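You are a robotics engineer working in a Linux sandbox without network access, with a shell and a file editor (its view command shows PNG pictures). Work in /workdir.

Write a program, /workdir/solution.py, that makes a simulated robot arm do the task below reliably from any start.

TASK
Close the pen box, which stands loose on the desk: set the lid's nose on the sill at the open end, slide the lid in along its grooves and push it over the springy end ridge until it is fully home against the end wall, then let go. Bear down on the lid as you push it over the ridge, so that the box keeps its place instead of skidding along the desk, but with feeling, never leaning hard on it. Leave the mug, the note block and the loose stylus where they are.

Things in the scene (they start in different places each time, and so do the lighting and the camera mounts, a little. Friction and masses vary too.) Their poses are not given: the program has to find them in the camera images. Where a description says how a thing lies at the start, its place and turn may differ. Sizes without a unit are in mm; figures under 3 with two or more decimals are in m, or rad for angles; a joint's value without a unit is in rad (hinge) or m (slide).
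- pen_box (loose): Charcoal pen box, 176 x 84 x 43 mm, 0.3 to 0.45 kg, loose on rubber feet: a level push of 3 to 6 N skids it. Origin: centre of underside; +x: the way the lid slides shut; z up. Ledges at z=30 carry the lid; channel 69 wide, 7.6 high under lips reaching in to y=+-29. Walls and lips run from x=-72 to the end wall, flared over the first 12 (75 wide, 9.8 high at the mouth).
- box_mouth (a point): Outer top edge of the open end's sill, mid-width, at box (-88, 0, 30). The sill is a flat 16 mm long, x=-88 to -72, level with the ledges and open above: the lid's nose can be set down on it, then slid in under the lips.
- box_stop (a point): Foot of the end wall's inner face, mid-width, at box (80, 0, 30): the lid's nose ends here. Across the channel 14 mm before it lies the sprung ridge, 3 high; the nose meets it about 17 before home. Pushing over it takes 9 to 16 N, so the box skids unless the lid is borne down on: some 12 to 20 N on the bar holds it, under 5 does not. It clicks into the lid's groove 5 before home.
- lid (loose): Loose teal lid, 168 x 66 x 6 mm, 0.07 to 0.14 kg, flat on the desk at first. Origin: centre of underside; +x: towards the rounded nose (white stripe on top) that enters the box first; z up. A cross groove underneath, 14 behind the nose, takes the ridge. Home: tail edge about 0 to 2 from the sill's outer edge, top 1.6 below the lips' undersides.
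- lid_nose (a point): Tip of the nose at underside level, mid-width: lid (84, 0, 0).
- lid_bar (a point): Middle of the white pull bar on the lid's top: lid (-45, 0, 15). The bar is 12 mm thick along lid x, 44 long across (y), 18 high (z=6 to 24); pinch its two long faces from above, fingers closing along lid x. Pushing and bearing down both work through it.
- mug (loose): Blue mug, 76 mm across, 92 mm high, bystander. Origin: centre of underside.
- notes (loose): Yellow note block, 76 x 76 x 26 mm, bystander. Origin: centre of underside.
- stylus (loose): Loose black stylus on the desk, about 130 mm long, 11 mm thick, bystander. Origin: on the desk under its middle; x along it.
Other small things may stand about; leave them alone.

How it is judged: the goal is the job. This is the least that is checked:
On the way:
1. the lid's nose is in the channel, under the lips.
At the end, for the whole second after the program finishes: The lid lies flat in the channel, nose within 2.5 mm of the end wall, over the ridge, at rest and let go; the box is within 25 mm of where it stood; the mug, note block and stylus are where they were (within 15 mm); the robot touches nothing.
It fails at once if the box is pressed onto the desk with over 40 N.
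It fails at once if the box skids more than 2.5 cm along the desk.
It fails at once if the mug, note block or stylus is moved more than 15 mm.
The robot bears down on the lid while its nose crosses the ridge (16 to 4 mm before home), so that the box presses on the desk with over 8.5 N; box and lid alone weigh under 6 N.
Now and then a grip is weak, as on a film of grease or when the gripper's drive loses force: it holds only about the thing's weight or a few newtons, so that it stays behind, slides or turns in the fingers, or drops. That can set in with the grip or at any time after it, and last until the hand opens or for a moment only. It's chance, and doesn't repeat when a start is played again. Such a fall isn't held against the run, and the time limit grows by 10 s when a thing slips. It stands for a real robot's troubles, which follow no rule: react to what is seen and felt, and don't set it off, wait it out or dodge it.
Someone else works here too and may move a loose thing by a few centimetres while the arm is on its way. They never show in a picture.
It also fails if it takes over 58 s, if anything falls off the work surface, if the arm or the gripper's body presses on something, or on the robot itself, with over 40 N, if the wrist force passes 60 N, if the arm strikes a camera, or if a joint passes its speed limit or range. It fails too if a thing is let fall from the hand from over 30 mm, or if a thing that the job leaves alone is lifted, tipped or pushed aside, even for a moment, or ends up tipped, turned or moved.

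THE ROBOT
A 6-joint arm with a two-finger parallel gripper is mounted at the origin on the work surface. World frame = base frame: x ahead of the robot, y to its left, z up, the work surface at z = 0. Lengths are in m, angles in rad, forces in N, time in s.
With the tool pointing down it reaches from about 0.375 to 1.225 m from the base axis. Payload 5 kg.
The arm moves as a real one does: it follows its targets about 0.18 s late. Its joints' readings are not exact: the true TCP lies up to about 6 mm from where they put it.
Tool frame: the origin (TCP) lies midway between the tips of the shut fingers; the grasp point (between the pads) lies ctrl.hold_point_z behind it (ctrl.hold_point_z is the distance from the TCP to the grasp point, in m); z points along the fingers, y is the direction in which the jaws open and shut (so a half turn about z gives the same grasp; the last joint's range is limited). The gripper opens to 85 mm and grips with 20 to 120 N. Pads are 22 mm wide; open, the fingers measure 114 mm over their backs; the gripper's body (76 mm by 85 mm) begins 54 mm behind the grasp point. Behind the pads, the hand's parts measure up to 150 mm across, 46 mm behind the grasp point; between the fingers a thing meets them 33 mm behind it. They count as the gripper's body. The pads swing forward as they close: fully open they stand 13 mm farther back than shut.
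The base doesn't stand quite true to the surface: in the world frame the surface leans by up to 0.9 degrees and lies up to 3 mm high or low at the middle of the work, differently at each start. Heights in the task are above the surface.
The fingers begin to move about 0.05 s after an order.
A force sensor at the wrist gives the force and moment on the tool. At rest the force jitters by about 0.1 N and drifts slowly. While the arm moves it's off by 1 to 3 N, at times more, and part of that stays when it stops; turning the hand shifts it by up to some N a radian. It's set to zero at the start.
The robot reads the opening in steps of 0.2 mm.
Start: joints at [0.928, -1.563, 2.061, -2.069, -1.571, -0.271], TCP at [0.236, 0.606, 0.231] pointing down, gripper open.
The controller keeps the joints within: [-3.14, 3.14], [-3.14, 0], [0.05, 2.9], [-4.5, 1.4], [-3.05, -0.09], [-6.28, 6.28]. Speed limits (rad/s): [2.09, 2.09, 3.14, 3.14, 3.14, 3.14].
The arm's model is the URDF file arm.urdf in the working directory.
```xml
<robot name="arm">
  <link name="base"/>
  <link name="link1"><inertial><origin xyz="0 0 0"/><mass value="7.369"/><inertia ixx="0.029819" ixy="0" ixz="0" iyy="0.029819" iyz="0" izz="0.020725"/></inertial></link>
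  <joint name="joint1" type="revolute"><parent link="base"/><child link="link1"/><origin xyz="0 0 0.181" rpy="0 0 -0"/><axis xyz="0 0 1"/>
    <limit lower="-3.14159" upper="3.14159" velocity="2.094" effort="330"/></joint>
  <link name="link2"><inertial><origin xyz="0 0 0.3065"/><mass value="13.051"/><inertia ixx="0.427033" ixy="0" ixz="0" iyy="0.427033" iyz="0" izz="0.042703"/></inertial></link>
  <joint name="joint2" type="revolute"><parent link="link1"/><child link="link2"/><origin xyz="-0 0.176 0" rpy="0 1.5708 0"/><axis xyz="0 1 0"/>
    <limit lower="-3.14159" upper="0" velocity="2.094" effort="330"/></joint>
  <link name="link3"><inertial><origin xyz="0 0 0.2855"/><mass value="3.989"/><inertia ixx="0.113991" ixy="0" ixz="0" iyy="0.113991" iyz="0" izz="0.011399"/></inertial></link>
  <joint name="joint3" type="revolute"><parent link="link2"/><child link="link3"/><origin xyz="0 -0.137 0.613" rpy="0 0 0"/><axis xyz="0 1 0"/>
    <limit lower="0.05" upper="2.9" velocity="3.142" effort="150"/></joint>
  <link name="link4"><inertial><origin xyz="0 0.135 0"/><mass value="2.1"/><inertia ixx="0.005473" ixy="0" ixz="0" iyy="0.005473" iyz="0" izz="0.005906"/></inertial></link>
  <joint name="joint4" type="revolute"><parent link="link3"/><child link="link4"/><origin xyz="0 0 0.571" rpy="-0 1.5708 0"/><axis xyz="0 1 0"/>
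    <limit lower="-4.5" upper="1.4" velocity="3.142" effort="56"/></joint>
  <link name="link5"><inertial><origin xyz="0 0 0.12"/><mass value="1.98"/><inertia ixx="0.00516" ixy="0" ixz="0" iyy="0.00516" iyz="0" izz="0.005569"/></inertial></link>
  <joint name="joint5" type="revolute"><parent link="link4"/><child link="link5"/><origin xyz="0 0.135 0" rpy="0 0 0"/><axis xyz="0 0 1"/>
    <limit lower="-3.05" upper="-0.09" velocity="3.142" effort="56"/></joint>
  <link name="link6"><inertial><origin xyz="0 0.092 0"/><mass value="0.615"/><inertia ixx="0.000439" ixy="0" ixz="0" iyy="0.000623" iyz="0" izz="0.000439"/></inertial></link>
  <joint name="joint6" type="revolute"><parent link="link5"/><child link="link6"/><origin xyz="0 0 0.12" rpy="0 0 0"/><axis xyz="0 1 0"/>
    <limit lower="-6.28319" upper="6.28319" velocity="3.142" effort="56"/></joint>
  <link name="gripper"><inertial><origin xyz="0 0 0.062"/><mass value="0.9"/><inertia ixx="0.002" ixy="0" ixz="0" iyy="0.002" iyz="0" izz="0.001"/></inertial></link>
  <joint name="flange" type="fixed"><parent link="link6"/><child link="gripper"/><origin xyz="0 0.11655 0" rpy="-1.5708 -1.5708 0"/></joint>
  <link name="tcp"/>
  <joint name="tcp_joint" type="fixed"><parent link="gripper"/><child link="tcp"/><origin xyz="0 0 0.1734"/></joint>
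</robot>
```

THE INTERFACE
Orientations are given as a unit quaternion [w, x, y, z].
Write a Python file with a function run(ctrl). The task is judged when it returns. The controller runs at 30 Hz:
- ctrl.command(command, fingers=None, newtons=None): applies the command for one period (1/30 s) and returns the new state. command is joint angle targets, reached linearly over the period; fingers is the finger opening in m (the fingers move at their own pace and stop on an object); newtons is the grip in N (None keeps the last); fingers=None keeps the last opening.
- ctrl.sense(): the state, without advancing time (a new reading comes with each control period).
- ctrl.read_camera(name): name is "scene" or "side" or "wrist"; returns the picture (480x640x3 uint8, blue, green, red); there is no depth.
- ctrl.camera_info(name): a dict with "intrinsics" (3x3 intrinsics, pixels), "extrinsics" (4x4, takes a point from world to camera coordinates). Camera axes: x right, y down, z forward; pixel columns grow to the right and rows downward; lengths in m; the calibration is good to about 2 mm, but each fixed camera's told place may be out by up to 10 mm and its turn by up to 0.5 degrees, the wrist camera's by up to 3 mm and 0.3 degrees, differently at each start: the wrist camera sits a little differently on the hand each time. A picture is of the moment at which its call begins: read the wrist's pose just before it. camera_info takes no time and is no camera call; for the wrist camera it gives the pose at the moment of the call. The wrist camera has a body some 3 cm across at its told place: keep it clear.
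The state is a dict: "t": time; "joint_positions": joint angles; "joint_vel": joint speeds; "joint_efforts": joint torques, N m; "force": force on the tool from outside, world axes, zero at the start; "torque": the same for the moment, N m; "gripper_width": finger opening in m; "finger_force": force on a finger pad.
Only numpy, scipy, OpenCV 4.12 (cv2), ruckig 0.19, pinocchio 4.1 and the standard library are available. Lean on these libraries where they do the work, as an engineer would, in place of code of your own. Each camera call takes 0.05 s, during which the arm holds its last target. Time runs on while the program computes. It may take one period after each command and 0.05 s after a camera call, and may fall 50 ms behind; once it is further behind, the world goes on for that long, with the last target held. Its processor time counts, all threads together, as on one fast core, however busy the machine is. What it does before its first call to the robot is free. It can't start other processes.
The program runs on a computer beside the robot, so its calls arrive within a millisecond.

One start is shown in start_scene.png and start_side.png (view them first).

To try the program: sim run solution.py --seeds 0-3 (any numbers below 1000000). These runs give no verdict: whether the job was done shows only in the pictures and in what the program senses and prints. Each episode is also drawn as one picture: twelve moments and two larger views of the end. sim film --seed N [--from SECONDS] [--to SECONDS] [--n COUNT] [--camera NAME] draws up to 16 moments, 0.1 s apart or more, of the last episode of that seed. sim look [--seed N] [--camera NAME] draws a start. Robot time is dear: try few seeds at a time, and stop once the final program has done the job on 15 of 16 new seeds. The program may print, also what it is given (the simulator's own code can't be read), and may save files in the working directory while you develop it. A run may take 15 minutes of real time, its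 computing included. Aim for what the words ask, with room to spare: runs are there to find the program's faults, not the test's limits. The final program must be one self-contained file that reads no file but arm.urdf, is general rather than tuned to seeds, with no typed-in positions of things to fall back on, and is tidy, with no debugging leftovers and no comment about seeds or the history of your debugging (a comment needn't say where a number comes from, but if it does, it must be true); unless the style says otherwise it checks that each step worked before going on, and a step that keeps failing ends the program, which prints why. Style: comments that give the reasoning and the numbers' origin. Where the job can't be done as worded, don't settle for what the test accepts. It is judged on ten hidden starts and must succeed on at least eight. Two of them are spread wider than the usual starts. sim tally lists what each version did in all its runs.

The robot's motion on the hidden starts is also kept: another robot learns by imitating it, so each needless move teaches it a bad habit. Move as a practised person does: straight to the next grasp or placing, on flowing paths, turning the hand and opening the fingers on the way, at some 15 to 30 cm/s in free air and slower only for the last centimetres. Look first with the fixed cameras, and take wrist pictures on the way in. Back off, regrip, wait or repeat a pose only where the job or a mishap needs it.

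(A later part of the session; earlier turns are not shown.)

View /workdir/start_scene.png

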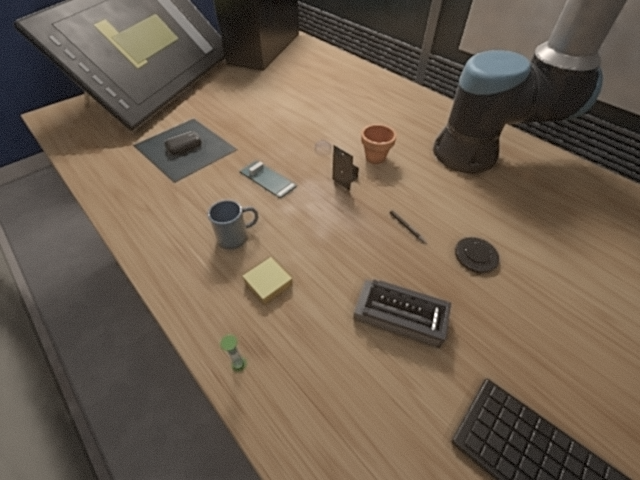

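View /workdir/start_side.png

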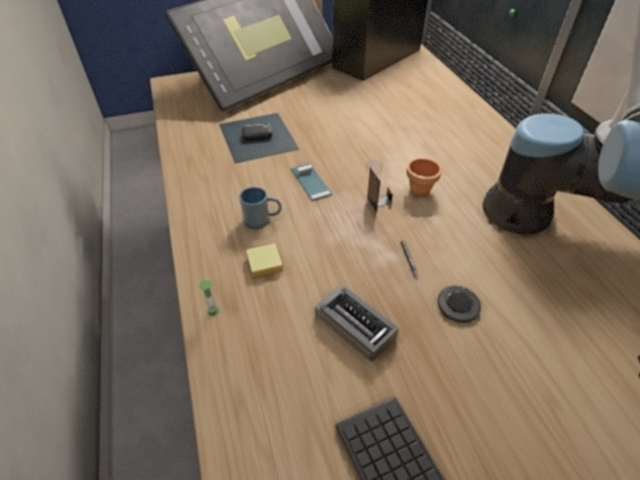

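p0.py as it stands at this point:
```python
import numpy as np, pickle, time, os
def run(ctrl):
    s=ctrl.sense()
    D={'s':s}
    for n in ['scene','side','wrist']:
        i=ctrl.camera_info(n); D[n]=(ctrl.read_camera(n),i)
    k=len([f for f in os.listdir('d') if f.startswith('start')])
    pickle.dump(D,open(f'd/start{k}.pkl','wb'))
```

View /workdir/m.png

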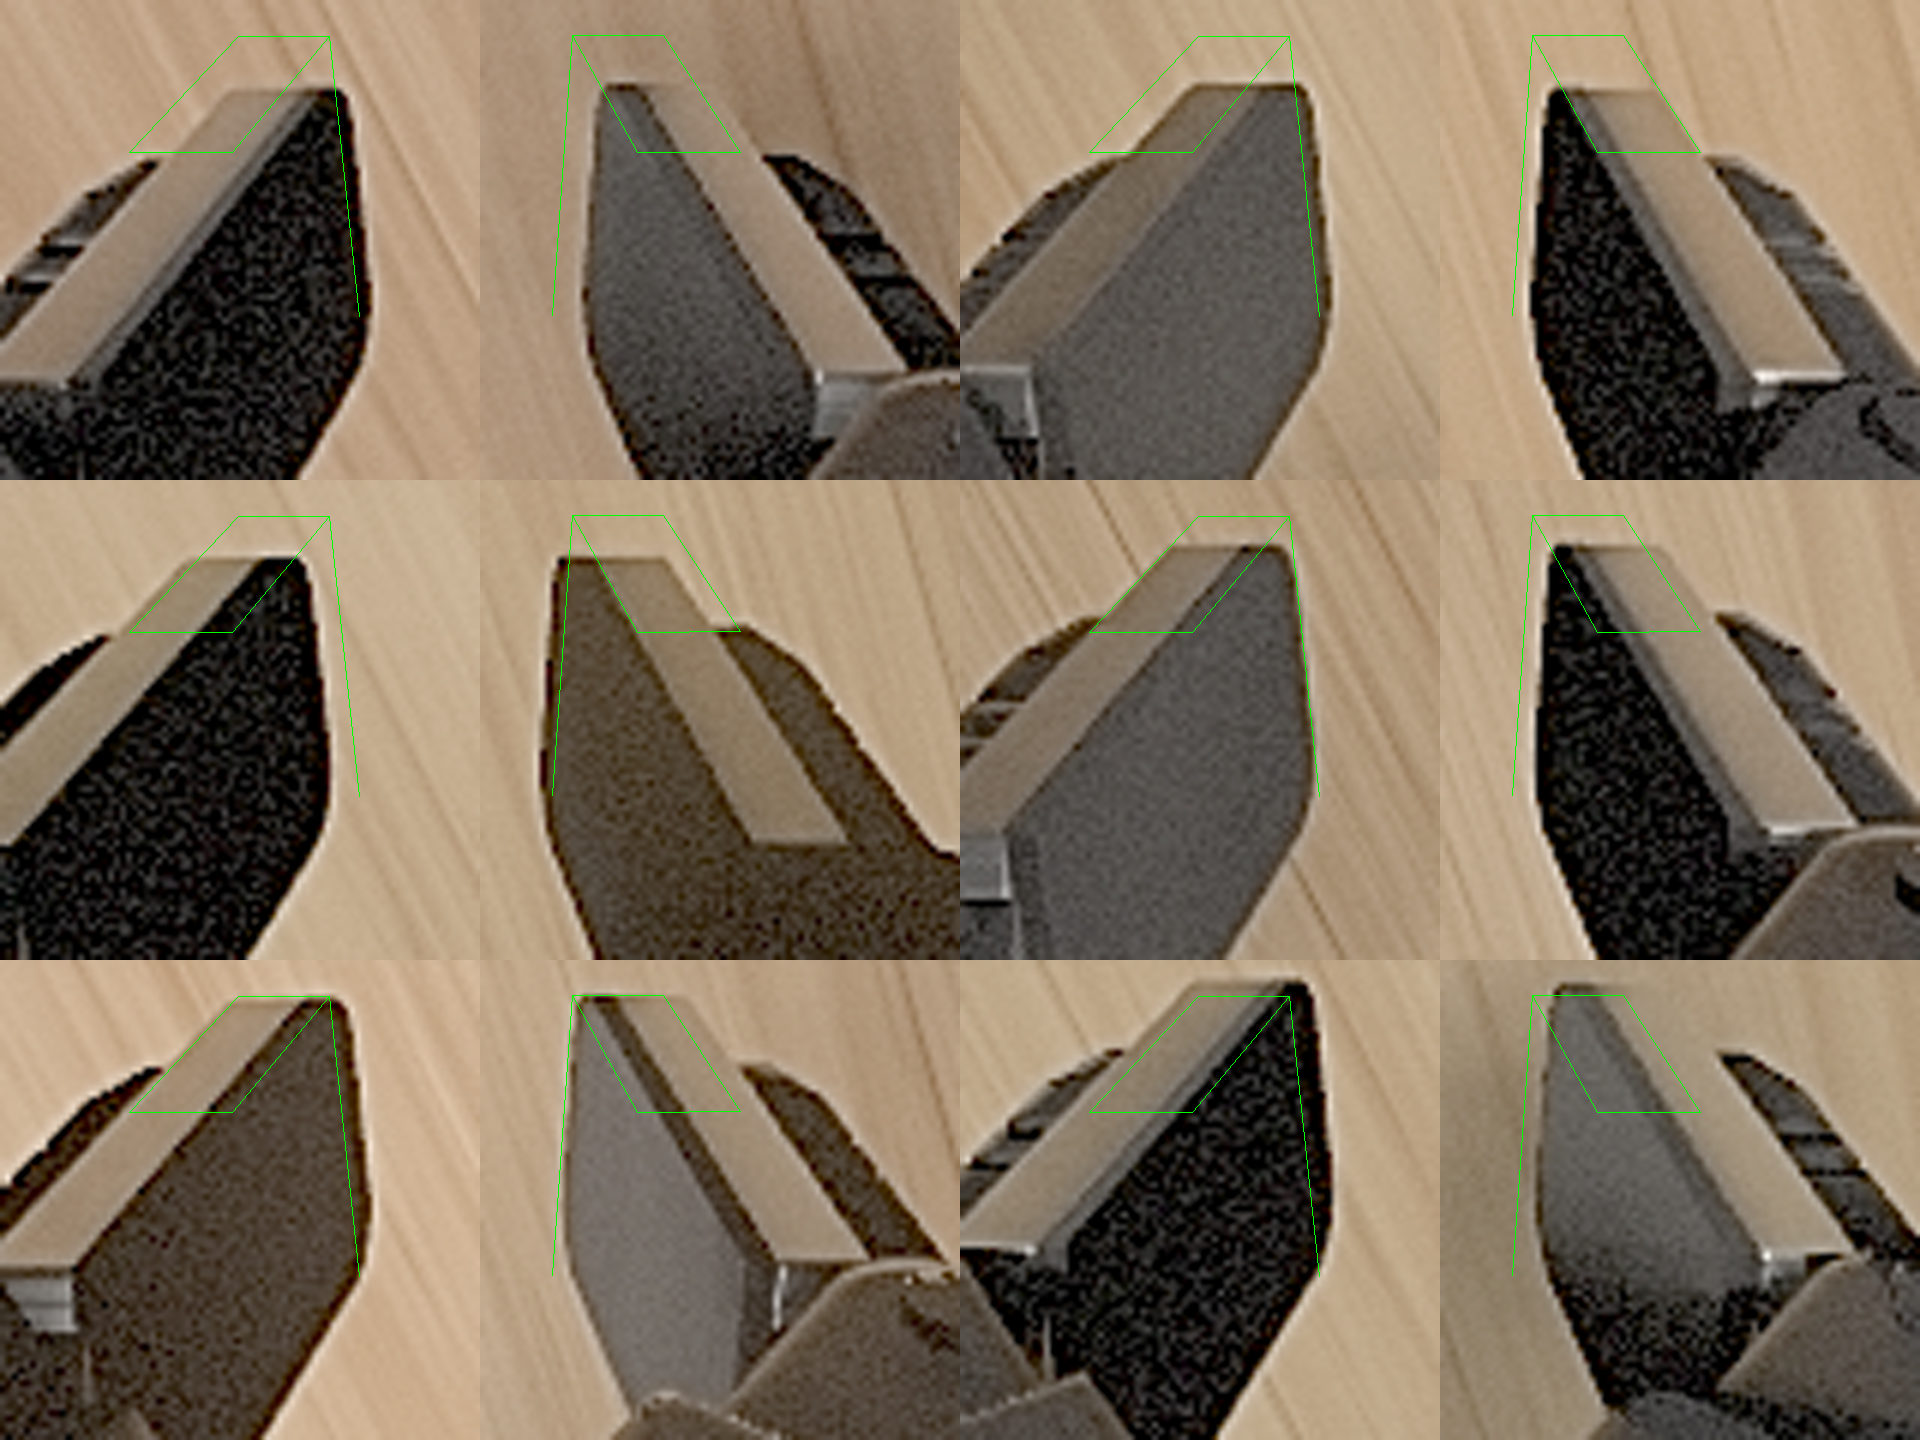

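```bash
cd /workdir; cat > solution.py <<'E'
"""Close the pen box: take the lid by its bar, set its nose on the sill, slide it in and press it home.

Seeing   The straight edges of box and lid are fitted in every picture. One Kalman filter holds their
         poses together with the errors of the cameras' mounts, of the joints' readings and of the desk.
Moving   Free moves follow Bezier curves, timed by ruckig, and bend towards each new sighting.
Feeling  In the channel the hand gives way to the wrist force; over the ridge it holds a set load.
Mishaps  Whatever goes wrong ends the same way: let go safely, see where the lid lies, go on from there.

Poses are 4x4 matrices. The "hand" frame lies at the TCP with the axes of a lid that it holds: x along
the jaws' travel towards the nose, z up. Sizes of the box and lid are those of the task's description.
"""
import cv2
import numpy as np
import pinocchio as pin
from ruckig import InputParameter, Ruckig, Synchronization, Trajectory
from scipy.interpolate import BPoly

cv2.setNumThreads(1)            # all threads' time counts, so more threads would only add overhead
inv, norm = np.linalg.inv, np.linalg.norm
MM, DEG = 1e-3, np.pi / 180
UP = np.array([0, 0, 1.])

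PERIOD, EXPOSURE = 1 / 30, .05  # the controller's period, and how long a camera call holds the arm
NOSE = np.array([.084, 0, 0])   # on the lid
BAR_X = -.045
TIPS_Z = .008                   # fingertips 2 mm above the lid's top: 16 of the bar's 18 mm are in the pads
LEDGE_Z = .030                  # on the box; the x values below are places of the nose along the box
SILL_X, LIPS_X, RIDGE_X, HOME_X = -.081, -.072, .063, .080
OPEN = .040                     # 14 mm of room on both sides of the bar, yet narrow beside the mug
GRIP = 80                       # N; the push (up to some 22 N) acts along the jaws and must not part them
BEAR = 18                       # N; in the 12 to 20 N that hold the box, and half the 40 N limit
TIME_LIMIT = 58


class Mishap(Exception):
    """A step did not work out, but the job can be taken up again."""


class GiveUp(Exception):
    """The job cannot be finished."""


# ------------------------------------------------------------------------------------------- geometry

def frame(xyz=(0, 0, 0), rpy=(0, 0, 0)):
    return pin.SE3(pin.rpy.rpyToMatrix(*map(float, rpy)), np.array(xyz, float)).homogeneous


def untwist(d):
    return pin.exp6(np.asarray(d, float)).homogeneous


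def adjoint(T):
    return pin.SE3(T).action


def apply(T, points):
    return np.asarray(points) @ T[:3, :3].T + T[:3, 3]


def angles(T):
    return pin.rpy.matrixToRpy(T[:3, :3])


def difference(A, B):
    """The shift and the rotation vector, in world axes, that take pose B to pose A."""
    return np.r_[A[:3, 3] - B[:3, 3], pin.log3(A[:3, :3] @ B[:3, :3].T)]


def displaced(T, d):
    return pin.SE3(pin.exp3(d[3:]) @ T[:3, :3], T[:3, 3] + d[:3]).homogeneous


def spread(mm, deg):
    """Covariance of a pose, from its standard deviations along and about its own axes."""
    return np.diag(np.r_[np.ones(3) * mm * MM, np.ones(3) * deg * DEG] ** 2)


def ease(u):
    u = np.clip(u, 0, 1)
    return u * u * (3 - 2 * u)


def beyond(value, band):
    """The part of a value that lies outside a dead band."""
    return value - np.clip(value, -band, band)


class Kinematics:
    def __init__(self):
        self.model = pin.buildModelFromUrdf("arm.urdf")
        tcp = self.model.frames[self.model.getFrameId("tcp")]
        turn = pin.SE3(np.array([[0., -1, 0], [-1, 0, 0], [0, 0, -1]]), np.zeros(3))
        self.hand = self.model.addFrame(
            pin.Frame("hand", tcp.parentJoint, tcp.placement * turn, pin.FrameType.OP_FRAME))
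        self.data = self.model.createData()

    def forward(self, q):
        pin.framesForwardKinematics(self.model, self.data, q)
        return self.data.oMf[self.hand].homogeneous

    def jacobian(self, q):
        return pin.computeFrameJacobian(self.model, self.data, q, self.hand)

    def inverse(self, T, q):
        for _ in range(10):
            error = pin.log6(pin.SE3(inv(self.forward(q)) @ T)).vector
            if norm(error) < 1e-7:
                return q
            q = q + np.linalg.solve(self.jacobian(q), error)
        raise GiveUp("the hand cannot reach the place")


# --------------------------------------------------------------------------------------------- vision

# What happens on crossing an edge outwards: grey gets warm, teal ends, it gets darker, it gets lighter.
GREY, TEAL, LIGHT, DARK = range(4)


class Outline:
    """A thing's straight edges (in mm), cut into short pieces that are each looked for on their own."""

    def __init__(self, edges, piece):
        rows = []
        for a, b, out, kind, side in edges:
            a, b = np.array(a, float), np.array(b, float)
            n = max(1, round(norm(b - a) / piece))
            rows += [np.r_[a + (b - a) * (i + .5) / n, (b - a) / n, out, 0, kind, side] for i in range(n)]
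        rows = np.array(rows)
        self.mid, self.along, self.out = rows[:, 0:3] * MM, rows[:, 3:6] * MM, rows[:, 6:9]
        self.kind, self.side = rows[:, 9].astype(int), rows[:, 10] * MM
        self.across = self.out[:, 0] != 0


def lengthwise(x0, x1, y, z, sign, kind, side=0):
    return [((x0, s * y, z), (x1, s * y, z), (0, s * sign), kind, side) for s in (-1, 1)]


def crosswise(x, y, z, sign, kind, side=0):
    return [((x, -y, z), (x, y, z), (sign, 0), kind, side)]


OUTLINES = {
    # Only the top faces: the box's flanks mirror the desk and cannot be told from it.
    "box": Outline(lengthwise(-58, 86, 42, 43, 1, GREY) + lengthwise(-58, 78, 29, 43, -1, LIGHT)
                   + crosswise(88, 40, 43, 1, GREY) + crosswise(80, 27, 43, -1, LIGHT)
                   + crosswise(-88, 40, 30, -1, GREY) + crosswise(-72, 27, 30, 1, LIGHT)
                   + lengthwise(-87, -75, 42, 30, 1, GREY), 14),
    # The plate, and the white stripe as measured in wrist pictures (x 69 to 79, y +-28).
    "lid": Outline(lengthwise(-82, 78, 33, 6, 1, TEAL, 6) + crosswise(-84, 31, 6, -1, TEAL, 6)
                   + crosswise(79, 26, 6, 1, LIGHT) + crosswise(69, 26, 6, -1, LIGHT)
                   + lengthwise(70, 78, 28, 6, 1, LIGHT), 14),
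    # The tips of the fully open pads, in the hand frame.
    "pads": Outline(crosswise(42.7, 9, 13, -1, DARK) + crosswise(-42.7, 9, 13, 1, DARK)
                    + [((s * 43.5, -11, 13), (s * 47.5, -11, 13), (0, -1), DARK, 0) for s in (-1, 1)], 3),
}
SLABS = {"box": (.176, .084, .036), "lid": (.168, .066, .006)}    # length, width, height of what is seen


class Shot:
    """One picture, with the camera's told pose and a mask of what is known to be in the way."""

    def __init__(self, name, info, image, q):
        self.name, self.image, self.q = name, image, q
        self.K = np.array(info["intrinsics"])
        self.told = inv(np.array(info["extrinsics"]))
        self.hidden = np.zeros(image.shape[:2], np.uint8)

    def pixels(self, points):
        p = points @ self.K.T
        return p[..., :2] / np.maximum(p[..., 2:], 1e-3)

    def silhouette(self, T, low, high):
        """Mask of a cuboid that has pose T in the camera's frame."""
        corners = np.array(np.meshgrid(*zip(low, high))).reshape(3, -1).T
        hull = cv2.convexHull(np.int32(self.pixels(apply(T, corners)).clip(-5000, 5000)))
        return cv2.fillConvexPoly(np.zeros_like(self.hidden), hull, 1)

    def hide_fingers(self, opening):
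        """The fingers' outline as read off wrist pictures, with some 8 px of margin."""
        tip = 28 + 1150 * opening
        half = np.array([(tip, 280), (tip + 38, 325), (tip + 105, 335), (340, 420 - 800 * opening), (340, 480)])
        outline = np.vstack([half, half[::-1] * (-1, 1)]) + (302, 0)
        cv2.fillPoly(self.hidden, [np.int32(outline)], 1)

    def shows(self, uv):
        h, w = self.hidden.shape
        u, v = np.round(uv).astype(int).T
        inside = (u > 2) & (u < w - 3) & (v > 2) & (v < h - 3)
        return inside & (self.hidden[v.clip(0, h - 1), u.clip(0, w - 1)] == 0)


def find_edges(shot, outline, T, reach, use):
    """Look for each piece of an outline, at pose T in the camera's frame, up to `reach` px to its sides.

    Gives the pieces in view and, for those, the offsets found (px) and their derivatives by the pose."""
    ray = inv(T)[:3, 3] - outline.mid
    flank_shows = (ray * outline.out).sum(1) / norm(ray, axis=1) > .45     # then the colour ends at its foot
    mid = outline.mid - np.outer(flank_shows * outline.side, UP)
    P = apply(T, mid)
    uv = shot.pixels(P)
    along = shot.pixels(apply(T, mid + outline.along / 2)) - shot.pixels(apply(T, mid - outline.along / 2))
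    normal = along[:, ::-1] * (1, -1) / (norm(along, axis=1, keepdims=True) + 1e-9)
    normal *= np.sign(((shot.pixels(apply(T, mid + outline.out * MM)) - uv) * normal).sum(1, keepdims=True))
    seen = use & shot.shows(uv + along / 2) & shot.shows(uv - along / 2) & shot.shows(uv + 3 * normal)
    if not seen.any():
        return seen, np.zeros(0, bool), np.zeros(0), np.zeros((0, 6))
    mid, P, uv, along, normal, kind = (a[seen] for a in (mid, P, uv, along, normal, outline.kind))

    # Colour profiles across the pieces in half-pixel steps, each averaged over 7 lines against noise.
    steps = np.arange(-2 * reach - 3, 2 * reach + 4) / 2
    grid = (uv[:, None, None] + along[:, None, None] * np.linspace(-.42, .42, 7)[:, None, None]
            + normal[:, None, None] * steps[:, None]).astype(np.float32)
    strip = cv2.remap(shot.image, grid.reshape(-1, len(steps), 2), None, cv2.INTER_LINEAR,
                      borderMode=cv2.BORDER_REPLICATE).reshape(len(uv), 7, -1, 3).mean(1)
    # Shares of the brightness are blind to shadows. They saturate so that the first change counts,
    # not the larger one from a mirroring flank to the desk behind it.
    total = strip.sum(2) + 20
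    warm, red = (strip[..., 2] - strip[..., 0]) / total, (strip[..., 2] - strip[..., 1]) / total
    cue = np.choose(kind[:, None], [((warm - warm.min(1, keepdims=True)) / .09).clip(0, 1),
                                    ((red - red.min(1, keepdims=True)) / .14).clip(0, 1),
                                    -np.log(total), np.log(total)])
    rise, at, rows = cue[:, 4:] - cue[:, :-4], steps[2:-2], np.arange(len(uv))
    best = (rise * (1 - .4 * (at / at[-1]) ** 2))[:, 1:-1].argmax(1) + 1
    found = rise[rows, best] > .12
    # The cue says which edge it is; the peak of the plain colour gradient says just where.
    slope = norm(strip[:, 3:-1] - strip[:, 1:-3], axis=2)
    best = (slope * (np.abs(at - at[best, None]) <= 1))[:, 1:-1].argmax(1) + 1
    a, b, c = (slope[rows, best + k] for k in (-1, 0, 1))
    offset = at[best] + .5 * (.5 * (c - a) / np.maximum(2 * b - a - c, 1e-6)).clip(-1, 1)

    g = np.c_[normal, -(normal * P[:, :2]).sum(1) / P[:, 2]] * shot.K[0, 0] / P[:, 2:] @ T[:3, :3]
    return seen, found, offset, np.c_[g, np.cross(mid, g)]


class Fit:
    """Robust Gauss-Newton fit of an outline, from pose T in the camera's frame with covariance S."""

    def __init__(self, shot, outline, T, S, reach, use=True):
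        d, prior = np.zeros(6), inv(S)
        for r in (reach, max(2, reach // 2), 2, 2):
            seen, found, offset, J = find_edges(shot, outline, T @ untwist(d), r, use)
            step, noise = np.zeros(6), max(.5, r / 6)
            for scale in np.geomspace(r, 1.6 * noise, 5):
                w = found / (1 + ((offset - J @ step) / scale) ** 2) ** 2 / noise ** 2
                self.information = J.T @ (J * w[:, None])
                step = np.linalg.solve(self.information + prior, J.T @ (w * offset) - prior @ d)
            d = d + step
        on_edge, across = found & (np.abs(offset - J @ step) < 1), outline.across[seen]
        self.change, self.pose, self.surprise = d, T @ untwist(d), d @ prior @ d
        self.hits, self.seen = int(on_edge.sum()), len(on_edge)
        self.in_view = min(across.sum(), (~across).sum()) >= 2
        # Long and short edges must both match: a thing shifted lengthwise still matches the long ones.
        self.good = self.in_view and on_edge[across].mean() >= .5 and on_edge[~across].mean() >= .55


def top_view(shot, camera, centre, half, z, cell):
    """The picture laid onto the level plane at height z (rows along y), and where it is valid."""
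    plane = np.array([[cell, 0, centre[0] - half[0]], [0, cell, centre[1] - half[1]], [0, 0, z], [0, 0, 1]])
    H, size = shot.K @ inv(camera)[:3] @ plane, tuple(int(2 * h / cell) + 1 for h in half)
    flags = cv2.WARP_INVERSE_MAP | cv2.INTER_LINEAR
    view = cv2.warpPerspective(cv2.blur(shot.image, (3, 3)), H, size, flags=flags)
    valid = cv2.warpPerspective(np.uint8(shot.hidden == 0) * 255, H, size, flags=flags) == 255
    return view.astype(np.float32), valid


def likeness(name, view, valid):
    """How much each cell looks like the lid, the box, or anything but desk (0 to 1)."""
    if not valid.any():
        return np.zeros(valid.shape, np.float32)
    b, g, r = view.transpose(2, 0, 1)
    # The desk fills most of the view, and glare can wash colours out by half: compare with the desk.
    wood = max(np.percentile((r - b)[valid], 70), 20)
    if name == "lid":
        like = ((g - r + 6) / 14).clip(0, 1) * ((g - b + 12) / 8).clip(0, 1)
    elif name == "box":
        like = ((.68 - (r - b) / wood) / .25).clip(0, 1) * ((r - g + 9) / 6).clip(0, 1)
    else:
        warm = (r - b) / (view.sum(2) + 20)
        like = (np.abs(warm / np.median(warm[valid]) - 1) > .35) | (g > r - 6)
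    return np.where(valid, like, .3).astype(np.float32)


def search(name, views, centre, half, yaws, cell, count=1, lift=0):
    """The best places (x, y, yaw) for a rectangle of the thing's colour with other colours round it."""
    length, width, z = SLABS[name]
    n = int(.115 / cell)
    half = np.ones(2) * half + n * cell
    like = np.mean([likeness(name, *top_view(*view, centre, half, z + lift, cell)) for view in views], 0)
    y, x = np.mgrid[-n:n + 1, -n:n + 1] * cell
    scores = []
    for c, s in zip(np.cos(yaws), np.sin(yaws)):
        out = np.maximum(np.abs(x * c + y * s) - length / 2, np.abs(y * c - x * s) - width / 2)
        inner, ring = (.5 - out / cell).clip(0, 1), (out / cell - .5).clip(0, 1) * (out < .02)
        scores.append(cv2.matchTemplate(like, np.float32(inner / inner.sum() - ring / ring.sum()), cv2.TM_CCORR))
    scores, places, apart = np.array(scores), [], int(.06 / cell)
    for _ in range(count):
        k, row, col = np.unravel_index(scores.argmax(), scores.shape)
        places.append((*(centre[:2] - half + (np.array([col, row]) + n) * cell), yaws[k]))
        scores[:, max(0, row - apart):row + apart, max(0, col - apart):col + apart] = -1
    return places


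class World:
    """Kalman filter over seven blocks of six numbers: the joints' offsets and six poses."""
    BLOCKS = ("joints", "wrist", "scene", "side", "desk", "box", "lid")

    def __init__(self, kin, mount):
        self.kin, self.mount = kin, mount
        self.at = {name: slice(6 * i, 6 * i + 6) for i, name in enumerate(self.BLOCKS)}
        self.pose = {name: np.eye(4) for name in self.BLOCKS[1:]}        # cameras: corrections to the told poses
        self.pose["desk"] = frame(np.r_[WORK_CENTRE, 0])
        self.offsets = np.zeros(6)
        self.held = False                                               # then the lid's pose is in the hand frame
        # Standard deviations: a good half of the bounds that the robot's description gives.
        self.P = np.zeros((42, 42))
        self.loosen("joints", np.eye(6) * .003 ** 2)
        self.loosen("wrist", spread(2, .2))
        self.loosen("scene", spread(6, .3))
        self.loosen("side", spread(6, .3))
        self.loosen("desk", spread(np.array([0, 0, 2]), np.array([.5, .5, 0])))

    def loosen(self, name, covariance):
        self.P[self.at[name], self.at[name]] += covariance

    def place(self, name, T, covariance, on=None):
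        """Start a thing's estimate afresh; a thing that lies `on` another shares that one's errors."""
        F = np.eye(42)
        F[self.at[name]] = 0
        if on:
            F[self.at[name], self.at[on]] = adjoint(inv(T) @ self.pose[on])
        self.P, self.pose[name] = F @ self.P @ F.T, T
        self.loosen(name, covariance)

    def on_desk(self, T):
        """The pose nearest to T that lies flat on the desk."""
        local = inv(self.pose["desk"]) @ T
        return self.pose["desk"] @ frame((*local[:2, 3], 0), (0, 0, angles(local)[2]))

    def hand(self, shot):
        return shot.told @ inv(self.mount) @ untwist(self.kin.jacobian(shot.q) @ self.offsets)

    def camera(self, shot):
        return (self.hand(shot) @ self.mount if shot.name == "wrist" else shot.told) @ self.pose[shot.name]

    def predict(self, shot, name):
        """A thing's pose in the camera's frame, its derivative by the state, and its covariance."""
        in_hand = name == "pads" or (name == "lid" and self.held)
        pose = self.pose.get(name, np.eye(4))
        T = inv(self.mount @ self.pose["wrist"] if in_hand else self.camera(shot)) @ pose
        H = np.zeros((6, 42))
        H[:, self.at[shot.name]] = -adjoint(inv(T))
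        if name in self.at:
            H[:, self.at[name]] = np.eye(6)
        if shot.name == "wrist" and not in_hand:
            H[:, self.at["joints"]] = -adjoint(inv(pose) @ self.hand(shot)) @ self.kin.jacobian(shot.q)
        # Light and blur move whole edges by a fraction of a pixel, which no number of pieces averages
        # out. That matters most for the distance, read from the size, and for the tilts.
        ray = inv(T)[:3, 3]
        pixel = norm(ray) / shot.K[0, 0] / MM * (1 if shot.name == "wrist" else 2)
        floor = spread(.3 * pixel, pixel * np.array([.8, .4, .08]))
        floor[:3, :3] += np.outer(ray, ray) * (pixel / 200) ** 2
        return T, H, H @ self.P @ H.T + floor

    def observe(self, shot, name, reach=5, use=True):
        """Fit a thing near where it is expected and, if it is there, learn from it."""
        T, H, S = self.predict(shot, name)
        fit = Fit(shot, OUTLINES[name], T, S, reach, use)
        fit.good = fit.good and fit.surprise < 30       # chi-square with six degrees of freedom: not by chance
        if fit.good:
            gain = self.P @ H.T @ inv(S)
            self.P -= gain @ (S - inv(inv(S) + fit.information)) @ gain.T
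            self.P = (self.P + self.P.T) / 2
            change = gain @ fit.change
            self.offsets = self.offsets + change[self.at["joints"]]
            for block in self.pose:
                self.pose[block] = self.pose[block] @ untwist(change[self.at[block]])
        return fit

    def best_fit(self, shot, name, guesses, covariance):
        """The best of the fits from several guessed world poses."""
        view = inv(self.camera(shot))
        reach = 8 if shot.name == "wrist" else 4
        return max((Fit(shot, OUTLINES[name], view @ T, covariance, reach) for T in guesses),
                   key=lambda fit: (fit.good, fit.hits))

    def discover(self, shots, name):
        """Find a thing anywhere in reach, in the fixed cameras' pictures."""
        views = [(shot, self.camera(shot)) for shot in shots]
        options = []
        for x, y, yaw in search(name, views, WORK_CENTRE, WORK_HALF, np.arange(0, 180, 7.5) * DEG, .005, 3):
            near = [search(name, [view], np.array([x, y]), .018, yaw + np.arange(-6, 7, 3) * DEG, .003)[0]
                    for view in views]
            for flip in (0, np.pi):
                fits = [self.best_fit(shot, name, [frame((*p[:2], 0), (0, 0, p[2] + flip))], ROUGH)
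                        for shot, p in zip(shots, near)]
                options.append((sum(fit.hits for fit in fits), fits))
        fits = max(options, key=lambda option: option[0])[1]
        poses = [camera @ fit.pose for (_, camera), fit in zip(views, fits) if fit.good]
        if not poses:
            return False
        self.place(name, self.on_desk(displaced(poses[0], difference(poses[-1], poses[0]) / 2)), LYING, "desk")
        return any([self.observe(shot, name, 6).good for shot in shots])

    def follow(self, shot, name):
        """Observe a thing that lies on the desk; if it is not where it was, look for it nearby."""
        fit = self.observe(shot, name)
        if fit.good or not fit.in_view:
            return fit.good
        old, camera = self.pose[name], self.camera(shot)
        x, y, yaw = search(name, [(shot, camera)], old[:3, 3], .07,
                           angles(old)[2] + np.arange(-32, 33, 4) * DEG, .004)[0]
        fit = self.best_fit(shot, name, [self.on_desk(frame((x, y, 0), (0, 0, yaw)))], ROUGH)
        if not fit.good or fit.hits < .4 * len(OUTLINES[name].mid):
            return False
        self.place(name, self.on_desk(camera @ fit.pose), LYING, "desk")
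        return self.observe(shot, name).good


WORK_CENTRE, WORK_HALF = np.array([.6, 0]), np.array([.33, .55])     # the desk in reach, searched as a whole
ROUGH = spread(5, np.array([.6, .6, 3]))                             # a colour search's error
LYING = spread(np.array([15, 15, .5]), np.array([.1, .1, 4]))        # anywhere nearby, but flat on the desk


class Clutter:
    """Maps of where the desk is not bare: anything at all, and things too tall to carry the lid over."""
    CELL = .005

    def __init__(self, world, shots):
        views = []
        for shot in shots:
            camera = world.camera(shot)
            for name, top in (("box", .043), ("lid", .024)):
                half = np.array(SLABS[name][:2]) / 2 + .008
                shot.hidden |= shot.silhouette(inv(camera) @ world.pose[name], (*-half, 0), (*half, top))
            views.append((shot, camera))

        def filled(z):      # a place can only be filled if it looks so from both cameras
            return np.all([likeness("any", *top_view(*view, WORK_CENTRE, WORK_HALF, z, self.CELL)) > .5
                           for view in views], 0)

        tall = cv2.morphologyEx(np.uint8(filled(.03) & filled(.06)), cv2.MORPH_OPEN, np.ones((2, 2)))
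        self.room = {kind: cv2.distanceTransform(np.uint8(mask == 0), cv2.DIST_L2, 3) * self.CELL
                     for kind, mask in (("any", filled(.006)), ("tall", tall))}

    def gap(self, lid, kind):
        """About how far the lid at this pose is from the nearest such thing, seen from above."""
        spine = apply(lid, np.outer(np.linspace(-.06, .06, 5), (1, 0, 0)))[:, :2]
        room = self.room[kind]
        col, row = np.int32((spine - WORK_CENTRE + WORK_HALF) / self.CELL + .5).T
        return room[row.clip(0, room.shape[0] - 1), col.clip(0, room.shape[1] - 1)].min() - .04


# --------------------------------------------------------------------------------------------- motion

class Follower:
    """Numbers that go to their targets within limits of speed, acceleration and jerk."""

    def __init__(self, speed, acceleration, braking=None):
        n = len(speed)
        self.ruckig, self.trajectory, self.input = Ruckig(n), Trajectory(n), InputParameter(n)
        self.input.max_velocity, self.input.max_acceleration = speed, acceleration
        self.input.min_acceleration = [-a for a in braking or acceleration]
        self.input.max_jerk = [6 * a for a in acceleration]
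        self.input.synchronization = Synchronization.No
        self.value = np.zeros(n)

    def advance(self, target, dt):
        i = self.input
        i.target_position = list(target)
        self.ruckig.calculate(i, self.trajectory)
        i.current_position, i.current_velocity, i.current_acceleration = self.trajectory.at_time(dt)
        self.value = np.array(i.current_position)
        return self.value


class Curve:
    """A Bezier curve between two hand poses. The hand turns within the stretch `turn` of its length."""

    def __init__(self, start, via, end, turn=(0, 1)):
        self.start, self.end, self.turn = start, end, turn
        controls = np.array([start[:3, 3], *via, end[:3, 3]])
        self.points = BPoly(controls[:, None], [0, 1])(np.linspace(0, 1, 300))
        self.run = np.r_[0, np.cumsum(norm(np.diff(self.points, axis=0), axis=1) + 1e-9)]
        self.length, self.rotation = self.run[-1], difference(end, start)[3:]

    def at(self, s):
        point = np.array([np.interp(s, self.run, axis) for axis in self.points.T])
        share = ease((s / self.length - self.turn[0]) / (self.turn[1] - self.turn[0]))
        return displaced(self.start, np.r_[point - self.start[:3, 3], share * self.rotation])


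class Arm:
    def __init__(self, ctrl):
        self.ctrl, self.kin = ctrl, Kinematics()
        self.state = ctrl.sense()
        self.q = np.array(self.state["joint_positions"])        # the joint targets last sent
        self.offsets = np.zeros(6)                              # the joints' offsets now allowed for
        self.target = self.kin.forward(self.q)
        self.world = World(self.kin, inv(self.target) @ inv(ctrl.camera_info("wrist")["extrinsics"]))
        self.owed = 0.                                          # time that camera calls took from a move
        self.deadline = TIME_LIMIT - 2

    t = property(lambda self: self.state["t"])
    width = property(lambda self: self.state["gripper_width"])
    joints = property(lambda self: np.array(self.state["joint_positions"]))
    hand = property(lambda self: self.kin.forward(self.joints + self.offsets))
    wrench = property(lambda self: np.r_[self.state["force"], self.state["torque"]])

    def send(self, target=None, fingers=None, newtons=None):
        if target is not None:
            self.target = target
            q = self.kin.inverse(target, self.q + self.offsets) - self.offsets
            self.q = self.q + (q - self.q) / max(1, np.abs(q - self.q).max() / (1.8 * PERIOD))   # limit 2.09 rad/s
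        self.state = self.ctrl.command(self.q, fingers=fingers, newtons=newtons)

    def shoot(self, name):
        info = self.ctrl.camera_info(name)
        shot = Shot(name, info, self.ctrl.read_camera(name), self.joints)
        if name == "wrist":
            shot.hide_fingers(self.width)
        return shot

    def settle(self, within=.5 * MM):
        for _ in range(15):
            if norm(self.hand[:3, 3] - self.target[:3, 3]) < within:
                break
            self.send()

    def tare(self):
        """The wrench that the sensor reads at rest, here and now."""
        readings = []
        for _ in range(3):
            self.send()
            readings.append(self.wrench)
        return np.mean(readings, 0)

    def glide(self, curve, speed=.28, goal=None, look=None, guard=None, fingers=None):
        """Follow a curve, whose end bends towards goal().

        look(left) may name something to call that takes a picture; guard(left) is asked each period and
        may end the move. Both are told how much of the curve is left."""
        speed = min(speed, .8 * curve.length * np.ptp(curve.turn) / (norm(curve.rotation) + 1e-9))   # 1.2 rad/s
        along = Follower([speed], [.55], [.3])
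        bend = Follower([.12] * 3 + [.6] * 3, [.5] * 3 + [2.5] * 3)
        owed = 0
        while True:
            left = curve.length - along.value[0]
            picture = look(left) if look else None
            # A camera call holds the arm: get half that time ahead before it and make up the rest after.
            dt = PERIOD + owed + (EXPOSURE / 2 if picture else 0)
            owed = EXPOSURE / 2 if picture else 0
            wanted = difference(goal(), curve.end) if goal else np.zeros(6)
            lag = wanted - bend.advance(wanted, dt)
            lag = norm(lag[:3]) + .1 * norm(lag[3:])
            # If the goal has jumped, stay out of the last 4 cm until the hand has caught up with it.
            s = along.advance([curve.length if lag < .008 else max(curve.length - .04, 0)], dt)[0]
            if goal:
                self.offsets += .2 * (self.world.offsets - self.offsets)
            self.send(displaced(curve.at(s), bend.value), fingers)
            if picture:
                picture()
            elif s > curve.length - 1e-5 and lag < 1e-4:
                return
            if guard and guard(left):
                return


# ------------------------------------------------------------------------------------------- the job

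class Job:
    def __init__(self, ctrl):
        self.arm = Arm(ctrl)
        self.world = self.arm.world
        self.clutter = None
        self.last_look = 0.
        self.grip_pose = None           # the lid in the hand when it was taken
        self.trail = []                 # the lid's poses on its way to the box

    # ---- what is where

    def lid(self, hand=None):
        if not self.world.held:
            return self.world.pose["lid"]
        return (self.arm.hand if hand is None else hand) @ self.world.pose["lid"]

    def nose(self):
        """The nose in the box's frame."""
        return apply(inv(self.world.pose["box"]) @ self.lid(), NOSE)

    def in_channel(self):
        x, y, z = self.nose()
        return x > LIPS_X + .004 and abs(y) < .006 and abs(z - LEDGE_Z) < .005

    def due(self, interval):
        if self.arm.t - self.last_look < interval:
            return False
        self.last_look = self.arm.t
        return True

    def survey(self):
        pads = self.arm.shoot("wrist")
        pads.hidden[:] = 0
        self.world.observe(pads, "pads", 12)        # they show how the camera sits on the hand
        for _ in range(3):
            shots = [self.arm.shoot("scene"), self.arm.shoot("side")]
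            missing = [name for name in ("box", "lid") if not self.world.discover(shots, name)]
            if not missing:
                self.clutter = Clutter(self.world, shots)
                return
        raise GiveUp(f"cannot find the {' or the '.join(missing)}")

    def in_sight(self, name, share):
        """Whether the wrist camera would now see this share of a thing."""
        info = self.arm.ctrl.camera_info("wrist")
        uv = apply(np.array(info["extrinsics"]) @ self.world.pose[name], OUTLINES[name].mid) @ np.transpose(info["intrinsics"])
        u, v = (uv[:, :2] / uv[:, 2:]).T
        return np.mean((u > 5) & (u < 635) & (v > 5) & (v < 330)) >= share

    # ---- taking the lid

    def grasp_pose(self):
        return self.world.pose["lid"] @ frame((BAR_X, 0, TIPS_Z))

    def reach(self):
        """Swing to the bar, seeing the box and then the lid with the wrist camera on the way."""
        arm, world = self.arm, self.world
        start, end = arm.target, self.grasp_pose()
        a, b = start[:3, 3], end[:3, 3]
        height = max(a[2] - b[2], .03)      # keep the height until nearly there: the desk is cluttered
        above = b + end[:3, 2] * height
        curve = Curve(start, [(a + above) / 2, above, b + end[:3, 2] * height * .6], end, (0, .75))
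        lid_seen = [-np.inf]

        def picture():
            shot = arm.shoot("wrist")
            if self.in_sight("box", .6):
                world.follow(shot, "box")
            if world.follow(shot, "lid"):
                lid_seen[0] = arm.t

        def look(left):
            if left > .004 and (self.in_sight("box", .9) or self.in_sight("lid", .7)) and self.due(.4):
                return picture

        def guard(left):
            if left < .045 and arm.t - lid_seen[0] > 1.2:
                raise Mishap("lost sight of the lid")
            if left < .045 and norm(arm.wrench[:3]) > 15:
                raise Mishap("the fingers ran into something")

        arm.glide(curve, goal=self.grasp_pose, look=look, guard=guard, fingers=OPEN)

    def pinch(self):
        arm, world = self.arm, self.world
        arm.settle(3 * MM)
        widths = []
        while len(widths) < 30 and not (len(widths) > 5 and np.ptp(widths[-3:]) < .3 * MM):
            arm.send(fingers=0., newtons=GRIP)
            widths.append(arm.width)
        if abs(arm.width - .012) > .003:
            raise Mishap(f"the fingers closed to {arm.width / MM:.0f} mm, not on the bar")
        # The pads centre the bar and square it; its height, roll and place along the pads stay as seen.
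        seen = inv(arm.hand) @ world.pose["lid"]
        _, y, z = apply(seen, (BAR_X, 0, 0))
        self.grip_pose = frame((-BAR_X, y, z), (angles(seen)[0], 0, 0))
        self.grip_width = arm.width
        world.place("lid", self.grip_pose, spread(np.array([.3, 1, 1]), np.array([.3, .2, .2])))
        world.held = True

    def feel_grip(self):
        if abs(self.arm.width - self.grip_width) > .002:
            raise Mishap("the lid slipped: the fingers' opening changed")

    def see_grip(self, shot):
        """Check that the lid still sits in the hand as it was taken, and refine how it does."""
        world = self.world
        world.loosen("lid", spread(.15, .1))
        fit = world.observe(shot, "lid", 4, self.lid_edges())
        ends = np.array([NOSE, (BAR_X, 0, 0)])
        moved = norm(apply(world.pose["lid"], ends) - apply(self.grip_pose, ends), axis=1).max()
        if not fit.good or moved > .004:
            raise Mishap("the lid slipped in the fingers")

    def lid_edges(self):
        """The pieces of the lid's outline that the box's lips do not cover."""
        outline = OUTLINES["lid"]
        x, y, z = apply(inv(self.world.pose["box"]) @ self.lid(), outline.mid).T
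        return ~((x > LIPS_X - .012) & (np.abs(y) > .024) & (np.abs(y) < .045) & (z > .025) & (z < .043))

    def see_box(self, shot):
        """Observe the box past the lid."""
        lid = inv(self.world.camera(shot)) @ self.lid(self.world.hand(shot) if shot.name == "wrist" else None)
        before = shot.hidden.copy()
        outline = OUTLINES["box"]
        x, y, _ = outline.mid.T
        under = self.in_channel() & (np.abs(y) < .035) & (x < self.nose()[0] + .01)
        if not self.in_channel():
            shot.hidden |= shot.silhouette(lid, (-.086, -.035, 0), (.086, .035, .006))
        fit = self.world.observe(shot, "box", 4, ~under)
        shot.hidden = before
        return fit

    # ---- bringing it to the box

    def hand_for(self, nose, rpy=(0, 0, 0), box=None, grip=None):
        """The hand pose that puts the nose at this place on the box, the lid parallel to the ledges."""
        box = self.world.pose["box"] if box is None else box
        grip = self.world.pose["lid"] if grip is None else grip
        return box @ frame(nose, rpy) @ frame(-NOSE) @ inv(grip)

    def hover_pose(self):
        return self.hand_for((SILL_X, 0, LEDGE_Z + .005))

    def carry_curve(self):
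        """A low arc, so that a fall does no harm; bowed or raised only if something is in the way."""
        start, end = self.arm.target, self.hover_pose()
        a, b = start[:3, 3], end[:3, 3]
        aside = np.cross(UP, b - a) / norm(b - a)
        back = end[:3, 0] * min(.04, norm(b - a) / 2)
        options = []
        for z, price in ((.075, 0), (.17, 6)):
            for bow in (0, -.07, .07, -.14, .14):
                via = [np.r_[p[:2], z] for p in (a, (a + b) / 2 + aside * bow, b - back)]
                via[-1][2] -= .015
                curve = Curve(start, via, end, (.1, .85))
                lids = [self.lid(curve.at(s)) for s in np.linspace(0, curve.length, 14)]
                crowding = sum(max(0, .015 - self.clutter.gap(lid, "tall")) for lid in lids if lid[2, 3] < .105)
                options.append((300 * crowding + 15 * abs(bow) + price, curve))
                if crowding == 0 and len(options) == 1:
                    return curve
        return min(options, key=lambda option: option[0])[1]

    def carry(self):
        arm, world = self.arm, self.world
        curve = self.carry_curve()
        self.trail = []
        # The held lid keeps the box out of the wrist camera's view, so a fixed camera sees if it is moved.
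        box_checks = [curve.length * .6, .05]

        def check_box():
            world.follow(arm.shoot("scene"), "box") or world.follow(arm.shoot("side"), "box")

        def look(left):
            if box_checks and left < box_checks[0] and self.due(.15):
                box_checks.pop(0)
                return check_box
            if .02 < left < curve.length - .012 and self.due(.35):
                return lambda: self.see_grip(arm.shoot("wrist"))

        def guard(left):
            self.trail.append(self.lid())
            self.feel_grip()

        arm.glide(curve, .22, self.hover_pose, look, guard)

    def set_down(self):
        """Line the nose up by sight and lower it until it is felt to touch the sill."""
        arm, world = self.arm, self.world
        arm.settle(1.5 * MM)
        shot = arm.shoot("wrist")
        self.see_grip(shot)
        if not self.see_box(shot).good:
            world.follow(arm.shoot("scene"), "box")
        if norm(difference(self.hover_pose(), arm.target)[:3]) > .004:
            return False
        zero = arm.tare()
        start, error = arm.target, difference(self.hover_pose(), arm.target)
        error[2] = 0
        for k in range(1, 45):
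            arm.send(displaced(start, error * ease(k / 8) - np.r_[0, 0, .01 * k * PERIOD, 0, 0, 0]))
            self.feel_grip()
            # The moment is the finer sense: 0.5 N at the nose, 0.13 m out, is ten times its jitter.
            if -(arm.wrench - zero)[3:] @ arm.target[:3, 1] > .06:
                self.zero = zero
                return True
        raise Mishap("the nose did not meet the sill")

    # ---- closing

    def slide(self):
        arm, world = self.arm, self.world
        box, grip, zero = world.pose["box"], world.pose["lid"], self.zero
        x0, y, z = self.nose()
        print("touch", np.round(self.nose() / MM, 2))
        y, x, v = 0, x0, 0
        for k in range(600):
            force = (arm.wrench - zero)[:3] @ box[:3, :3]
            nose = apply(inv(box) @ arm.hand @ grip, NOSE)
            self.feel_grip()
            load = BEAR * ease((nose[0] - .040) / .012)
            speed = .03 if x < -.055 else .05 if x < .035 else .012 if x < .076 else .004
            if x > .058 and force[2] < 12:
                speed = 0
            v += np.clip(speed - v, -.005, .005)
            x += v * PERIOD
            y += np.clip(beyond(force[1], 1) * .0004, -.003, .003) * PERIOD
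            z += np.clip((force[2] - load if load else beyond(force[2] - .5, 1)) * .00015, -.003, .003) * PERIOD
            arm.send(self.hand_for((x, y, z), box=box, grip=grip))
            if k % 30 == 29 and x < .04:
                shot = arm.shoot("wrist")
                self.see_box(shot)
                self.see_grip(shot)
            if force[0] < -24 or (x < .04 and force[0] < -6) or x > .085 or (nose[0] > .077 and force[0] < -16):
                break
        print("end", x, nose, force)
        arm.shoot("wrist")

    def let_go(self):
        arm = self.arm
        lid = self.lid()
        arm.send(arm.hand)
        for _ in range(8):
            arm.send(fingers=OPEN)
        self.world.held = False
        self.world.place("lid", lid, spread(np.array([4, 1, 1]), .5), "box")
        arm.glide(Curve(arm.target, [], frame((0, 0, .07)) @ arm.target))
        arm.settle(3 * MM)
        shot = arm.shoot("wrist")
        self.see_box(shot)
        self.world.observe(shot, "lid", 5, self.lid_edges())
        print("final", np.round(self.nose() / MM, 2))

    def run(self):
        self.survey()
        self.reach()
        self.pinch()
        self.carry()
        self.set_down()
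        self.slide()
        self.let_go()


def run(ctrl):
    try:
        Job(ctrl).run()
    except (GiveUp, Mishap) as reason:
        print("Stopped:", reason)
E
cat > dev.py <<'E'
import pickle,os,time,traceback
exec(open('solution.py').read().replace('def run(ctrl):','def run0(ctrl):'))
LOG=dict(ticks=[],shots=[],obs=[],ph=[]);JOB=[]
class Spy:
    def __init__(s,c): s.c=c;s.info=None
    def __getattr__(s,n): return getattr(s.c,n)
    def command(s,q,fingers=None,newtons=None):
        st=s.c.command(q,fingers=fingers,newtons=newtons);j=JOB[0];w=j.world
        LOG['ticks'].append(dict(st,q=q.copy(),box=w.pose['box'],lid=w.pose['lid'],held=w.held,off=j.arm.offsets.copy()));return st
def wrap():
    i0=Job.__init__
    def init(s,c): JOB.append(s);i0(s,c)
    Job.__init__=init
    sh=Arm.shoot
    def shoot(s,n):
        x=sh(s,n);x.id=len(LOG['shots']);LOG['shots'].append(dict(name=n,image=x.image,K=x.K,told=x.told,q=x.q,t=s.t,width=s.width));return x
    Arm.shoot=shoot
    ob=World.observe
    def observe(s,shot,name,reach=5,use=True):
        f=ob(s,shot,name,reach,use)
        LOG['obs'].append(dict(id=shot.id,cam=shot.name,name=name,t=JOB[0].arm.t,T=f.pose,hits=f.hits,seen=f.seen,good=f.good,sur=f.surprise,d=f.change,use=use,hidden=np.packbits(shot.hidden),pose=s.pose.get(name,s.pose['wrist']),held=s.held));return f
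    World.observe=observe
    for n in [n for n in ('survey','reach','pinch','carry','set_down','slide','press_home','let_go','put_down','recover','find_lid','verify','withdraw') if hasattr(Job,n)]:
        def mk(n,f):
            def g(s,*a,**k): LOG['ph'].append((n,round(s.arm.t,2)));return f(s,*a,**k)
            return g
        setattr(Job,n,mk(n,getattr(Job,n)))
wrap()
if os.path.exists('hook.py'): exec(open('hook.py').read())
def run(ctrl):
    try: run0(Spy(ctrl))
    except Exception: traceback.print_exc(file=__import__('sys').stdout)
    key=int(abs(LOG['shots'][1]['told'][0,3])*1e6)
    print(key,' '.join(f'{n}@{t}' for n,t in LOG['ph']))
    LOG['off']=JOB[0].world.offsets;LOG['pose']=JOB[0].world.pose
    pickle.dump(LOG,open(f'd/r{key}.pkl','wb'))
E
cat > t5.py <<'E'
from solution import *
import pickle,time
np.set_printoptions(precision=2,suppress=True,linewidth=170)
kin=Kinematics();ims=[]
for k in range(12):
    D=pickle.load(open(f'd/start{k}.pkl','rb'));q=np.array(D['s']['joint_positions'])
    S={n:Shot(n,D[n][1],D[n][0],q) for n in('wrist','scene','side')}
    w=World(kin,inv(kin.forward(q))@S['wrist'].told)
    f=w.observe(S['wrist'],'pads',12);t=time.time()
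    o=f'{k} pads {f.good} {f.hits}/{f.seen} {f.change[:3]/MM} s={f.surprise:.1f}'
    sh=[S['scene'],S['side']]
    for n in('box','lid'):
        ok=w.discover(sh,n);o+=f' {n} {ok} {w.pose[n][:3,3]/MM} {angles(w.pose[n])[2]/DEG:.1f}'
    c=Clutter(w,sh);print(o,f'{time.time()-t:.2f}')
    ims.append(np.dstack([(c.room['any']>0)*255,(c.room['any']>0)*255,np.where(c.room['tall']>0,(c.room['any']>0)*255,255)]).astype('u1').transpose(1,0,2)[::-1,::-1])
cv2.imwrite('m.png',cv2.resize(np.vstack([np.hstack(ims[i:i+4]) for i in range(0,12,4)]),None,fx=2,fy=2))
E
python t5.py
```

View /workdir/m.png

```text
0 pads True 14/14 [-1.56  3.07  1.58] s=3.5 box True [557.35 178.69  -0.38] 74.7 lid True [ 617.6  -132.82    0.1 ] 111.0 0.18
1 pads True 14/14 [-1.13  3.73  0.2 ] s=4.0 box True [476.15 133.89   0.09] 83.9 lid True [ 541.19 -176.82   -0.95] 66.7 0.18
2 pads True 14/14 [1.37 2.61 1.1 ] s=2.3 box True [594.89 224.75  -0.36] 96.5 lid True [ 518.84 -278.03   -0.83] 77.7 0.17
3 pads True 14/14 [-0.76  1.25  2.04] s=1.5 box True [461.66 176.76   0.05] 107.6 lid True [ 437.62 -220.07   -0.53] 74.5 0.17
4 pads True 14/14 [-0.67  0.82 -1.68] s=1.0 box True [525.36 179.9   -0.41] 82.4 lid True [ 537.34 -204.22    0.38] 79.8 0.17
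5 pads True 14/14 [-1.35 -0.77 -0.79] s=1.1 box True [497.79 231.44  -0.44] 77.9 lid True [ 457.1  -208.97   -0.37] 84.6 0.17
6 pads True 13/14 [-1.55  1.52  2.78] s=3.0 box True [531.66 176.94  -0.38] 84.7 lid True [ 535.76 -178.88   -0.15] 79.2 0.17
7 pads True 13/14 [0.17 1.44 1.39] s=1.0 box True [540.47 223.79   0.99] 76.3 lid True [ 503.53 -140.22   -0.18] 111.5 0.17
8 pads True 14/14 [0.3  2.02 1.27] s=1.7 box True [517.84 235.    -0.5 ] 96.5 lid True [ 556.04 -273.46   -0.35] 86.9 0.17
9 pads True 14/14 [-1.85  1.46  1.24] s=1.8 box True [512.29 150.92  -0.51] 104.0 lid True [ 577.66 -174.36   -0.38] 119.0 0.17
10 pads True 14/14 [ 1.24  3.09 -0.74] s=2.7 box True [587.74 118.06  -0.27] 69.9 lid True [ 506.19 -259.66    0.05] 100.6 0.17
11 pads True 14/14 [-1.56  3.78 -0.36] s=4.0 box True [466.94 171.05  -0.61] 72.1 lid True [ 468.39 -156.75    0.04] 87.7 0.18
```

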